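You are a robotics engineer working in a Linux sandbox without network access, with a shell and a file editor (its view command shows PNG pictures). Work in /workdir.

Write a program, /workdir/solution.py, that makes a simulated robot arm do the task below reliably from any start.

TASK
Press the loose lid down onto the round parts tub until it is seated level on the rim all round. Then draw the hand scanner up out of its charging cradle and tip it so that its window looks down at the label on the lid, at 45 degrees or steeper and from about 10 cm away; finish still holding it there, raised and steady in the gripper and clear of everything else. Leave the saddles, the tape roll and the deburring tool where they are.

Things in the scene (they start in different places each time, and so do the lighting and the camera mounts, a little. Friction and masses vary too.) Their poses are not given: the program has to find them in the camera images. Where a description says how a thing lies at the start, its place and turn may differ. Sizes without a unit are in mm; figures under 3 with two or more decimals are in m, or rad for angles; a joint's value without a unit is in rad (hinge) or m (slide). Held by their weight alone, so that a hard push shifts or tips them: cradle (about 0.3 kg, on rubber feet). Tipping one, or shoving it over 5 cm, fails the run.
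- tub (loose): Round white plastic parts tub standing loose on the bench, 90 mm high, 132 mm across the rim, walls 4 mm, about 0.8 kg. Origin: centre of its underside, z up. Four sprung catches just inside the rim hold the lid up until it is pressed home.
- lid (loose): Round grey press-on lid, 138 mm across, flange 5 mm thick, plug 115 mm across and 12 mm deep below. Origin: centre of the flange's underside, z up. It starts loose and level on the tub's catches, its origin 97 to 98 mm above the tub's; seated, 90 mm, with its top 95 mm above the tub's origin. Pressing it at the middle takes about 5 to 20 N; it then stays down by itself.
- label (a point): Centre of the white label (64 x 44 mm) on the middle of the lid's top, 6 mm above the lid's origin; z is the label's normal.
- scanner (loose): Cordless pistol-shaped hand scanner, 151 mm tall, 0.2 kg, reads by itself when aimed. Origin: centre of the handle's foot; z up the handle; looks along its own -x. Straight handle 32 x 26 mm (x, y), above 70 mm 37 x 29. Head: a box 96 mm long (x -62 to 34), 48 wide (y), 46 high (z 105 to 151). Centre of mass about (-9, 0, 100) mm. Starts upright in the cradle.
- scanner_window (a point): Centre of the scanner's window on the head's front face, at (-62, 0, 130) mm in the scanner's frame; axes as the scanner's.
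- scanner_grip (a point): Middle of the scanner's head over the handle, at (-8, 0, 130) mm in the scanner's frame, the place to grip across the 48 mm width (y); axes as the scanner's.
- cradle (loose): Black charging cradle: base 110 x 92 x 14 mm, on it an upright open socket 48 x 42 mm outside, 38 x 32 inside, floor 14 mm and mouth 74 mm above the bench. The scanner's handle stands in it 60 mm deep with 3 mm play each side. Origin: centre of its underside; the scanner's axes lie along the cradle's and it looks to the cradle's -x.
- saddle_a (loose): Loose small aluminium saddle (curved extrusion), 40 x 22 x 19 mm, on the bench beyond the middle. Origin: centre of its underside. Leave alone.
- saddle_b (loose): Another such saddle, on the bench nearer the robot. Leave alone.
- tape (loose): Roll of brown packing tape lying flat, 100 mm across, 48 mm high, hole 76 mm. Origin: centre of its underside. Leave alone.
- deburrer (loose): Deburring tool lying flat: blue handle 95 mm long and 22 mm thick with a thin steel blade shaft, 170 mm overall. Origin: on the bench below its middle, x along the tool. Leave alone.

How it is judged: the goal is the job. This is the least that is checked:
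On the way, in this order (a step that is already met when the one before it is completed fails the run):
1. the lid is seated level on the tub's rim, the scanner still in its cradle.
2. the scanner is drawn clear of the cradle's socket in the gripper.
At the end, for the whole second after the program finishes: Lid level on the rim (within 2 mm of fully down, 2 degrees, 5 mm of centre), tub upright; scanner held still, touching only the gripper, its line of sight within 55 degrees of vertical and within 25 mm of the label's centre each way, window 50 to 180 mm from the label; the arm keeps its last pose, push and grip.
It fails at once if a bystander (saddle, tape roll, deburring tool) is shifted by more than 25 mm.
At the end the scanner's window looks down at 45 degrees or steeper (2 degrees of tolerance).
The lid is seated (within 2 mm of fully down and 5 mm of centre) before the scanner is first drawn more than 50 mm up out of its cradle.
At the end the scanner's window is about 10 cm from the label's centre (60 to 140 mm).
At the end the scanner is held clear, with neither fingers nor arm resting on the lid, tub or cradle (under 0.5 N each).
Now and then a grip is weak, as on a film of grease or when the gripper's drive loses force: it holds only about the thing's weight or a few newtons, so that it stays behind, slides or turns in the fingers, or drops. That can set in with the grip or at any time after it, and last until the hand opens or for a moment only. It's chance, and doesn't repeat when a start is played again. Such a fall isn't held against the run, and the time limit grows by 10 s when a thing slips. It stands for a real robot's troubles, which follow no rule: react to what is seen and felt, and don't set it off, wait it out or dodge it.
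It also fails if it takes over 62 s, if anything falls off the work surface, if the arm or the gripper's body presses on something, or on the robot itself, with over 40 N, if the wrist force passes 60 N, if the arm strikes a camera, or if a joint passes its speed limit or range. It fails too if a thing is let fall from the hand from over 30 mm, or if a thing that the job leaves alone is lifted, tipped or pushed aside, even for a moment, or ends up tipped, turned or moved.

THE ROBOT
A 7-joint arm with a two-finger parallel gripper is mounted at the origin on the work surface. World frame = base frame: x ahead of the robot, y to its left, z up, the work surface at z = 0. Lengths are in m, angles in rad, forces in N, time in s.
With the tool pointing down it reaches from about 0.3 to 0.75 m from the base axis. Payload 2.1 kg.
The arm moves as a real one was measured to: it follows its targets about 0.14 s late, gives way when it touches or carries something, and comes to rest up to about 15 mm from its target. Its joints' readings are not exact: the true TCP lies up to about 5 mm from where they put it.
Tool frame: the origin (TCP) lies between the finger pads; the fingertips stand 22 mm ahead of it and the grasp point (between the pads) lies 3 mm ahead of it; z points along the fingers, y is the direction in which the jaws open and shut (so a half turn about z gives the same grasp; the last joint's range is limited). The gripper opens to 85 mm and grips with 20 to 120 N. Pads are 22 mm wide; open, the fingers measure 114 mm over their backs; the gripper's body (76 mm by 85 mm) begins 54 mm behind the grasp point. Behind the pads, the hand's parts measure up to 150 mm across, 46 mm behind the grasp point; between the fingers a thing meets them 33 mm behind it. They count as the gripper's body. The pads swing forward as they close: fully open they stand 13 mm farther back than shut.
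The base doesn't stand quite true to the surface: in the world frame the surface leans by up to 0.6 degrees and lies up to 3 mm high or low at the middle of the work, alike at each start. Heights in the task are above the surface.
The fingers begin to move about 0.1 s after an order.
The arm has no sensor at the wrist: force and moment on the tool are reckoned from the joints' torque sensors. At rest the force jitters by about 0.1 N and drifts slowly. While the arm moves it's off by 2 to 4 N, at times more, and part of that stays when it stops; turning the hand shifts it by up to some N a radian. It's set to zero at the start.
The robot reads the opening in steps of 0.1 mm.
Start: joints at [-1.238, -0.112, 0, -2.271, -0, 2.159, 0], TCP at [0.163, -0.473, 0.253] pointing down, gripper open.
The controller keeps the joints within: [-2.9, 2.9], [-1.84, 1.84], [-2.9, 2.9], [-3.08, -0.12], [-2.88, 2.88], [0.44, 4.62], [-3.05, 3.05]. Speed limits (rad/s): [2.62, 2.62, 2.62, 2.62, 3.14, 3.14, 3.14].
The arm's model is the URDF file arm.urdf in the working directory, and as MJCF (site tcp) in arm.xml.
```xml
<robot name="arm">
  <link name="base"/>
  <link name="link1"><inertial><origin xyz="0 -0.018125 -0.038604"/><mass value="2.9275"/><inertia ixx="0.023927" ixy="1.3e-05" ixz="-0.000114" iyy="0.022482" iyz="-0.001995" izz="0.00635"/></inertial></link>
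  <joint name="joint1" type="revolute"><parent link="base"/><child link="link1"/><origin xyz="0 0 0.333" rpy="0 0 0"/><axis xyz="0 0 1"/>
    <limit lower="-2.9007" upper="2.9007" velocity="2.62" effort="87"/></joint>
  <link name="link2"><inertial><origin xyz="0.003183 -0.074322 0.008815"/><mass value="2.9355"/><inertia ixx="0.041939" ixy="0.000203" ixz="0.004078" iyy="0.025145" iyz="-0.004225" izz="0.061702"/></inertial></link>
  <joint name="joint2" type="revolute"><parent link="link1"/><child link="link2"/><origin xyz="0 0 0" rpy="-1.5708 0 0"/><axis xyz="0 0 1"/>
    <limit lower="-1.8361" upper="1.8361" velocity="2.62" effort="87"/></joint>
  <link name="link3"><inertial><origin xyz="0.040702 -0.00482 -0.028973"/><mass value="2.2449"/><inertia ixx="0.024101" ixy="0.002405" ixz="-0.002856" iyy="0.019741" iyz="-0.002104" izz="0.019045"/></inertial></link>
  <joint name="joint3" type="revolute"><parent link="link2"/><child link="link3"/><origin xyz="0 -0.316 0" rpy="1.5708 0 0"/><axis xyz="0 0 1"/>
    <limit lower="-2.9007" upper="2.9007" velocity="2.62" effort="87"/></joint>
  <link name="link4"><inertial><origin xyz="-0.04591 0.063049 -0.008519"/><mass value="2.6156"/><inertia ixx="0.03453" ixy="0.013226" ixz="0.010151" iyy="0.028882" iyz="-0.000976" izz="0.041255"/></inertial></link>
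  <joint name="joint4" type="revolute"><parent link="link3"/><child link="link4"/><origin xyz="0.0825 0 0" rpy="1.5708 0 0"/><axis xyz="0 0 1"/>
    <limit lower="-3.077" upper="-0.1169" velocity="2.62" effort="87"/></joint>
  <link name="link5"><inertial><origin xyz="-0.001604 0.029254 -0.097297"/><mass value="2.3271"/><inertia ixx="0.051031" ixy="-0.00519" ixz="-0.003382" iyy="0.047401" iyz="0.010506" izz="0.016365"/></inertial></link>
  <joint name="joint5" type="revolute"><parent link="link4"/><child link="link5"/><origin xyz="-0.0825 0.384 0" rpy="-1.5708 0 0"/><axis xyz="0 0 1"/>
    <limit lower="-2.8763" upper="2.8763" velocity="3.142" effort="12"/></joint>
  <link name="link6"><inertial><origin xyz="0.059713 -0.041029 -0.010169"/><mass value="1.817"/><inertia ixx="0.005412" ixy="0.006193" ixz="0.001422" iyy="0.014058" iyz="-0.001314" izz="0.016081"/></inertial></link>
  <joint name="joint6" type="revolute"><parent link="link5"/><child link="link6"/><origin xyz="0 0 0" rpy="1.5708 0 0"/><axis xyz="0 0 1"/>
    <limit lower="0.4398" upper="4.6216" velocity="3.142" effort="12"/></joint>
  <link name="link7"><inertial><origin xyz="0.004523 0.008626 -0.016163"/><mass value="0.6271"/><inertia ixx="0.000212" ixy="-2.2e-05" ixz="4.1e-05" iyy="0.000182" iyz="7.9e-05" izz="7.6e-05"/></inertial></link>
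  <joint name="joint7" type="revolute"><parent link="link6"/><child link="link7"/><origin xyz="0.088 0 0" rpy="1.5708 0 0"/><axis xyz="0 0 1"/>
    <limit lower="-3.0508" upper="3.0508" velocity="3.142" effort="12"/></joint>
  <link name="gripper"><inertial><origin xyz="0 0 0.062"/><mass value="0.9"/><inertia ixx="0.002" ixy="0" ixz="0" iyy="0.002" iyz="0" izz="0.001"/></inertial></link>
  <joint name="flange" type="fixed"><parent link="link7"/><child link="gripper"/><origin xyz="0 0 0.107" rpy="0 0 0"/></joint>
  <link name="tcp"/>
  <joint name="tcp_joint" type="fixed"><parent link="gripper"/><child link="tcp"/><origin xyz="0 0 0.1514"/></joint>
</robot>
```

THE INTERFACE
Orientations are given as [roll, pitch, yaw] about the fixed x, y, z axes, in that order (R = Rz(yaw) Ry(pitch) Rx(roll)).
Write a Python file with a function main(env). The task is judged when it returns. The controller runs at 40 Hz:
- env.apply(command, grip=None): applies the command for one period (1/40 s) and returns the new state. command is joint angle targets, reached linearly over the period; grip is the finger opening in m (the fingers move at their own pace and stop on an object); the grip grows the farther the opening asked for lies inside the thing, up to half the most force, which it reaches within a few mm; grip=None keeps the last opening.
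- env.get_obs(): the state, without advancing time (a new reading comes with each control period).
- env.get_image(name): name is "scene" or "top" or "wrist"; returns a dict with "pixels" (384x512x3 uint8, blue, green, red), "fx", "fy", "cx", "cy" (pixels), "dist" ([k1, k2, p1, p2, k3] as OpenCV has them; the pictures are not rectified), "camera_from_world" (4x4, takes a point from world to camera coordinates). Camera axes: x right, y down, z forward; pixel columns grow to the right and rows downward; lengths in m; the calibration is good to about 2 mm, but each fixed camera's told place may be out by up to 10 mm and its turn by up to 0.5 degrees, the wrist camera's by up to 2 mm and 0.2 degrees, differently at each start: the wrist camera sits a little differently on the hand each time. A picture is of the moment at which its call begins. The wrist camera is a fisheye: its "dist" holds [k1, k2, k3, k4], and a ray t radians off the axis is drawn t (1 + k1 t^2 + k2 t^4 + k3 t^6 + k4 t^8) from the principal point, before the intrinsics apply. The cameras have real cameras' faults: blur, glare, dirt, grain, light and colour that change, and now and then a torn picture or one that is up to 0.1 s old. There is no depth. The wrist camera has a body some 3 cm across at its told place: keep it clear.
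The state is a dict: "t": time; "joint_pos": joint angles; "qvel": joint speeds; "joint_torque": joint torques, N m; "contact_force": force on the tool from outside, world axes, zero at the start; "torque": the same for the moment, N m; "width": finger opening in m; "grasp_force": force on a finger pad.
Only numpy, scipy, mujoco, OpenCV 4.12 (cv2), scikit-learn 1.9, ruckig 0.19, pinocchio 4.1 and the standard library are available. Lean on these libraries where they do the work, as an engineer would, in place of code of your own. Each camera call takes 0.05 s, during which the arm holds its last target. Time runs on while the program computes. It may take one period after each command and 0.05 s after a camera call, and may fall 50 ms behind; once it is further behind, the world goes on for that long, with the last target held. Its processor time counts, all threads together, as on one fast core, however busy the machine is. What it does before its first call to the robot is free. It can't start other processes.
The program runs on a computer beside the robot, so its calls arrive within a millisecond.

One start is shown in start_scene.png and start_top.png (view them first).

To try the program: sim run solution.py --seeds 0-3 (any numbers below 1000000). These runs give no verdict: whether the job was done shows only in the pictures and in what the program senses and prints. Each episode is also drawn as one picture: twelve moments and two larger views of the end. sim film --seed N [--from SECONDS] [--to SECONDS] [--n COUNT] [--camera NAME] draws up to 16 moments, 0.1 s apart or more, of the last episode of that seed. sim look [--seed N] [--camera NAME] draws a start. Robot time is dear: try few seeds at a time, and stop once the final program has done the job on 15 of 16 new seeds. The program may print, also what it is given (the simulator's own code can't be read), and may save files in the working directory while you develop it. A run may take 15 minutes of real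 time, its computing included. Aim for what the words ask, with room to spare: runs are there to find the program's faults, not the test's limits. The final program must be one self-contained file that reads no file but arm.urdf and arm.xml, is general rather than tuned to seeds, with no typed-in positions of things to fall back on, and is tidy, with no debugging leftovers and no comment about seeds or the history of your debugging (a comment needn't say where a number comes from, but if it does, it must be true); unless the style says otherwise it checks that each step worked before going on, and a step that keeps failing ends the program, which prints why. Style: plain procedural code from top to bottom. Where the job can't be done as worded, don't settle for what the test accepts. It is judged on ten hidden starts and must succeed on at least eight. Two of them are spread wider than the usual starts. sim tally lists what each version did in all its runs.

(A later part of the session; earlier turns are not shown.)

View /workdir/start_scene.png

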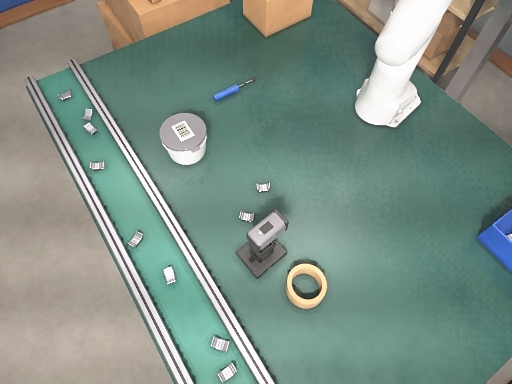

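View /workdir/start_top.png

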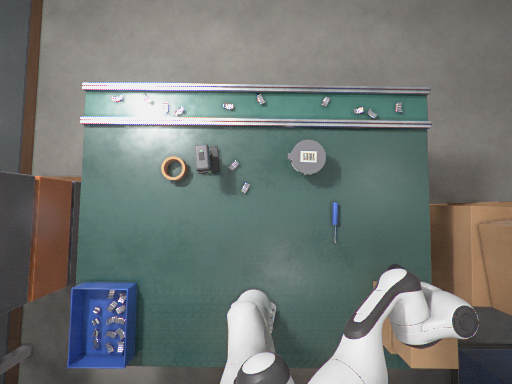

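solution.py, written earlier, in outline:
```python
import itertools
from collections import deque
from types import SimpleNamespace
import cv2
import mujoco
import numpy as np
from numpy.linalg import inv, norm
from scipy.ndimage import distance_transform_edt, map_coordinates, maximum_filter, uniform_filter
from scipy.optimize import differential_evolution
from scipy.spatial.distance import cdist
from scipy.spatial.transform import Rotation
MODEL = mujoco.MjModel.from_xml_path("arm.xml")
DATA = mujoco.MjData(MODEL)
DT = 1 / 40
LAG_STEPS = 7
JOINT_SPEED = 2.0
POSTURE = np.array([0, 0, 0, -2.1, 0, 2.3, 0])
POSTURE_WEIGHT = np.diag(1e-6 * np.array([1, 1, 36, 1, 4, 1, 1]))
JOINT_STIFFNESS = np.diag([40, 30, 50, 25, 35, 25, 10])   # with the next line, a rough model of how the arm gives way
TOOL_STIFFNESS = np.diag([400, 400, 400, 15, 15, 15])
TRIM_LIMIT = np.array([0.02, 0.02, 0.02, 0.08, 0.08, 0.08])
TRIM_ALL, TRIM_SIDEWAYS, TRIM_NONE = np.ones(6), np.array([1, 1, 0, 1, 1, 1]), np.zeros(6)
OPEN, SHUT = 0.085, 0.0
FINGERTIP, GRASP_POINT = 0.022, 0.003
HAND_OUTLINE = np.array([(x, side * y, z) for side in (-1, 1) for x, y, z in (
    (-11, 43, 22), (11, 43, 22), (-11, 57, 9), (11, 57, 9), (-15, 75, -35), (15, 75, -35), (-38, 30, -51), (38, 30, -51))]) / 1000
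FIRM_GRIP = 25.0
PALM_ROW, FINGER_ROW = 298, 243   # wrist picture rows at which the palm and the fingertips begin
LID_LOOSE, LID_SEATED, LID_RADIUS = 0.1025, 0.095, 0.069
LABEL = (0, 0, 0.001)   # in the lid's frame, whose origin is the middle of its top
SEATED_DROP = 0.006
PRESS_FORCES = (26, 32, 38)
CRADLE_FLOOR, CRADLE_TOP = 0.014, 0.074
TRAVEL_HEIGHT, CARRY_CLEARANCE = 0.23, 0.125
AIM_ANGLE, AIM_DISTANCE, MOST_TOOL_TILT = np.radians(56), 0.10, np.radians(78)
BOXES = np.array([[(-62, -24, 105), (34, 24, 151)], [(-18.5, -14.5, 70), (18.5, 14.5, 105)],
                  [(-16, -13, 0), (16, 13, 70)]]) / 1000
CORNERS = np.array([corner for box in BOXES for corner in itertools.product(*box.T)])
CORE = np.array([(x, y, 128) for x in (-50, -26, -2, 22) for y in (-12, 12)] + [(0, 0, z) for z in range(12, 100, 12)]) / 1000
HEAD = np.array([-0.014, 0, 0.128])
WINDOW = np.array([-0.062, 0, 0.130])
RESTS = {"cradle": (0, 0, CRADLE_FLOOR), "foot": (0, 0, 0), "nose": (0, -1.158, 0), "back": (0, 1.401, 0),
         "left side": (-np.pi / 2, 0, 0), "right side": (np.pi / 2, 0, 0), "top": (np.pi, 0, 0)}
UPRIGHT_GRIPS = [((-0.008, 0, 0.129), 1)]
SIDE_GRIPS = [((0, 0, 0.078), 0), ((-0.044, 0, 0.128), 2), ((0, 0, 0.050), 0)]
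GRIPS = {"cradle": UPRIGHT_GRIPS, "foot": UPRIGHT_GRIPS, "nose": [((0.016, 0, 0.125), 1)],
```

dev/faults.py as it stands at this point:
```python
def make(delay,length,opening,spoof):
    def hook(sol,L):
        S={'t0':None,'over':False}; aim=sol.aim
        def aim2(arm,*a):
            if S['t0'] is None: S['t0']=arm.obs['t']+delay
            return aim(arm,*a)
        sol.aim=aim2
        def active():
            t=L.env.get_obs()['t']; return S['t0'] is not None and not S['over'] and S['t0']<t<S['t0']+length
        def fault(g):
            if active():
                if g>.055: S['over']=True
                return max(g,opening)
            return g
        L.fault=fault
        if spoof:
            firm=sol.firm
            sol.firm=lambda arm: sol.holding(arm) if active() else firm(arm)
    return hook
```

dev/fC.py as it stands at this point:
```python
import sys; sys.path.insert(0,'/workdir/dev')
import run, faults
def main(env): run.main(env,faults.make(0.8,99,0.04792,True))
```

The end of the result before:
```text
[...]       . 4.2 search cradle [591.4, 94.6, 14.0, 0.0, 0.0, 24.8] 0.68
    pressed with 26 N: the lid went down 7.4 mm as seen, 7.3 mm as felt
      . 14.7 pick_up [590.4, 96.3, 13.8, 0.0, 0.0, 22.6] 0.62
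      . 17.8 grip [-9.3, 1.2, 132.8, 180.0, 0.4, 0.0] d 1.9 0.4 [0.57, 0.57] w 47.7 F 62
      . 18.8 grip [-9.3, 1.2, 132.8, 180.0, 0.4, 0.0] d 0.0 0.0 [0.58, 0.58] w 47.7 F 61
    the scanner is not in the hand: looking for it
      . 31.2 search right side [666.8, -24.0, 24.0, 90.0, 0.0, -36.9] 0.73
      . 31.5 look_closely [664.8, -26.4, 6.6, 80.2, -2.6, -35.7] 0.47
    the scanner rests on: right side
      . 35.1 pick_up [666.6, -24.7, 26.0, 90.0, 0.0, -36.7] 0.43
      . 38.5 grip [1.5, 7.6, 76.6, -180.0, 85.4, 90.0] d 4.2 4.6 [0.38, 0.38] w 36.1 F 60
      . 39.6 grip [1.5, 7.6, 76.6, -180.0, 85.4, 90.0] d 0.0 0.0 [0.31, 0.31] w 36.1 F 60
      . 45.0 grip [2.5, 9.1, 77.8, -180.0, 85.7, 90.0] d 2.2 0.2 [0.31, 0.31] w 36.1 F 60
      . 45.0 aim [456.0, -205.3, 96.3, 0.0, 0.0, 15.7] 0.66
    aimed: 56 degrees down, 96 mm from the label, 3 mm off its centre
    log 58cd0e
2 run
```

```bash
cd /workdir; python - <<'E'
import pickle,numpy as np
from solution import *
st,g,v,f=pickle.load(open('data/run_f50150.pkl','rb'))
for s,G in list(zip(st,g))[::3]:
    o=s[2]
    if 39.8<o['t']<41.8: print(round(o['t'],2),round(s[1],4),round(o['width'],4),round(o['grasp_force'],1),o['contact_force'].round(1),(forward(o['joint_pos'])[:3,3]*1e3).round(1),G[2,3].round(4))
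s=open('dev/faults.py').read()
s=s.replace("                return max(g,opening)","""                if opening>1:
                    F=L.steps[-1][2]['grasp_force']; S['w']=S.get('w',.0478)+min(max((F-opening)*1.2e-6,-1e-5),3e-5)
                    return max(g,S['w'])
                return max(g,opening)""")
open('dev/faults.py','w').write(s)
E
sed -i 's/0.8,99,0.04792/0.0,99,6/' dev/fC.py dev/fD.py
F='grep -v -e view_lid -e drawn -e printed'
sim run dev/fC.py --seeds 17,18 | $F
```

```text
39.81 0.085 0.085 0.0 [ 0.1 -0.7 -1.4] [565.  332.9  31. ] 0.032
39.88 0.085 0.085 0.0 [ 0.1 -0.8 -1.5] [564.9 333.   31.1] 0.032
39.96 0.085 0.085 0.0 [ 0.1 -1.  -1.5] [565.  333.   31.1] 0.032
40.03 0.085 0.085 0.0 [ 0.  -0.9 -1.5] [564.9 333.   31.1] 0.032
40.11 0.085 0.085 0.0 [ 0.1 -1.1 -1.5] [564.9 333.1  31.1] 0.032
40.18 0.085 0.085 0.0 [ 0.1 -1.  -1.5] [564.9 333.   31.1] 0.032
40.26 0.085 0.085 0.0 [ 0.2 -0.9 -1.6] [564.9 333.1  31.1] 0.032
40.33 0.0 0.085 0.0 [ 0.2 -1.  -1.5] [564.9 333.1  31. ] 0.032
40.41 0.0 0.085 0.0 [ 0.3 -0.9 -1.5] [564.9 333.1  31.1] 0.032
40.48 0.0 0.0761 0.0 [ 0.3 -0.9 -1.5] [564.9 333.1  31. ] 0.032
40.56 0.0 0.0658 0.0 [ 0.3 -1.  -1.4] [564.9 333.1  31. ] 0.032
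40.63 0.0 0.0548 0.0 [ 0.2 -1.  -1.4] [564.9 333.1  31. ] 0.032
40.71 0.0 0.0435 0.0 [ 0.3 -1.  -1.4] [564.9 333.1  31.1] 0.032
40.78 0.0 0.0362 60.0 [ 0.1 -1.1 -2.8] [565.1 333.2  31.6] 0.032
40.86 0.0 0.0362 60.2 [ 1. -0. -2.] [564.7 333.   31.4] 0.032
40.93 0.0 0.0362 60.4 [ 0.9 -0.  -0.5] [564.6 333.   31.4] 0.032
41.01 0.0 0.0367 25.1 [ 1.2  0.1 -0.9] [564.5 333.   31.3] 0.032
41.08 0.0 0.0367 20.7 [ 1.3  0.1 -1.2] [564.6 332.9  31.3] 0.032
41.16 0.0 0.0367 20.4 [ 1.3  0.2 -1.2] [564.6 332.9  31.3] 0.032
41.23 0.0 0.0367 20.4 [ 1.2  0.2 -1.2] [564.5 333.   31.3] 0.032
41.31 0.0 0.0367 20.4 [ 1.2  0.2 -1.2] [564.5 333.   31.3] 0.032
41.38 0.0 0.0367 20.4 [ 1.2  0.2 -1.2] [564.5 333.   31.3] 0.032
41.46 0.0338 0.0367 20.4 [ 1.2  0.1 -1.2] [564.5 333.   31.3] 0.032
41.53 0.0354 0.0362 62.7 [ 1.3  0.2 -2.6] [564.6 333.   31.5] 0.032
41.61 0.037 0.0362 62.9 [ 1.7  0.5 -0.7] [564.5 333.   31.4] 0.032
41.68 0.0386 0.0362 62.9 [ 1.6  0.5 -1. ] [564.5 332.9  31.5] 0.032
41.76 0.0402 0.0378 0.0 [ 1.   1.3 -1. ] [564.3 332.8  31.2] 0.032
seed 17: ran (25.46 s, 1.68 s of it while the program computed)
  peaks (forces smoothed over 0.04 s; joint_speed as a share of its limit): {'wrist_N': 24.35, 'joint_speed': 0.64}
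      . 4.7 search cradle [598.4, -198.9, 14.0, 0.0, 0.0, 8.5] 0.77
    pressed with 26 N: the lid went down 7.6 mm as seen, 7.0 mm as felt
      . 15.2 pick_up [597.9, -201.0, 14.7, 0.0, 0.0, 3.1] 0.61
      . 18.4 grip [-8.5, 1.9, 132.9, 180.0, 0.2, 0.0] d 2.2 0.2 [0.55, 0.55] w 47.7 F 61
      . 19.4 grip [-8.5, 1.9, 132.9, 180.0, 0.2, 0.0] d 0.0 0.0 [0.55, 0.55] w 47.7 F 61
      . 24.1 grip [-8.5, 1.9, 132.9, 180.0, 0.2, 0.0] d 0.0 0.0 [0.51, 0.51] w 48.9 F 6
      . 24.1 aim [533.8, 182.0, 95.3, 0.0, 0.0, -175.5] 0.48
    aimed: 56 degrees down, 101 mm from the label, 3 mm off its centre
    log 6033ae
seed 18: ran (24.67 s, 1.62 s of it while the program computed)
  peaks (forces smoothed over 0.04 s; joint_speed as a share of its limit): {'wrist_N': 24.83, 'joint_speed': 0.64}
      . 4.2 search cradle [464.7, 154.0, 14.0, 0.0, 0.0, 5.6] 0.75
    pressed with 26 N: the lid went down 7.1 mm as seen, 7.2 mm as felt
      . 14.6 pick_up [463.4, 157.3, 13.5, 0.0, 0.0, 1.8] 0.62
      . 17.3 grip [-6.9, 1.3, 133.6, 180.0, -1.4, 0.0] d 2.3 1.4 [0.58, 0.58] w 47.6 F 62
      . 18.4 grip [-6.9, 1.3, 133.6, 180.0, -1.4, 0.0] d 0.0 0.0 [0.58, 0.58] w 47.6 F 61
      . 23.4 grip [-6.9, 1.3, 133.6, 180.0, -1.4, 0.0] d 0.0 0.0 [0.46, 0.46] w 48.6 F 6
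      . 23.4 aim [487.1, -115.7, 96.1, 0.0, 0.0, 44.7] 0.5
    aimed: 56 degrees down, 97 mm from the label, 4 mm off its centre
    log 8b4838
2 run
```

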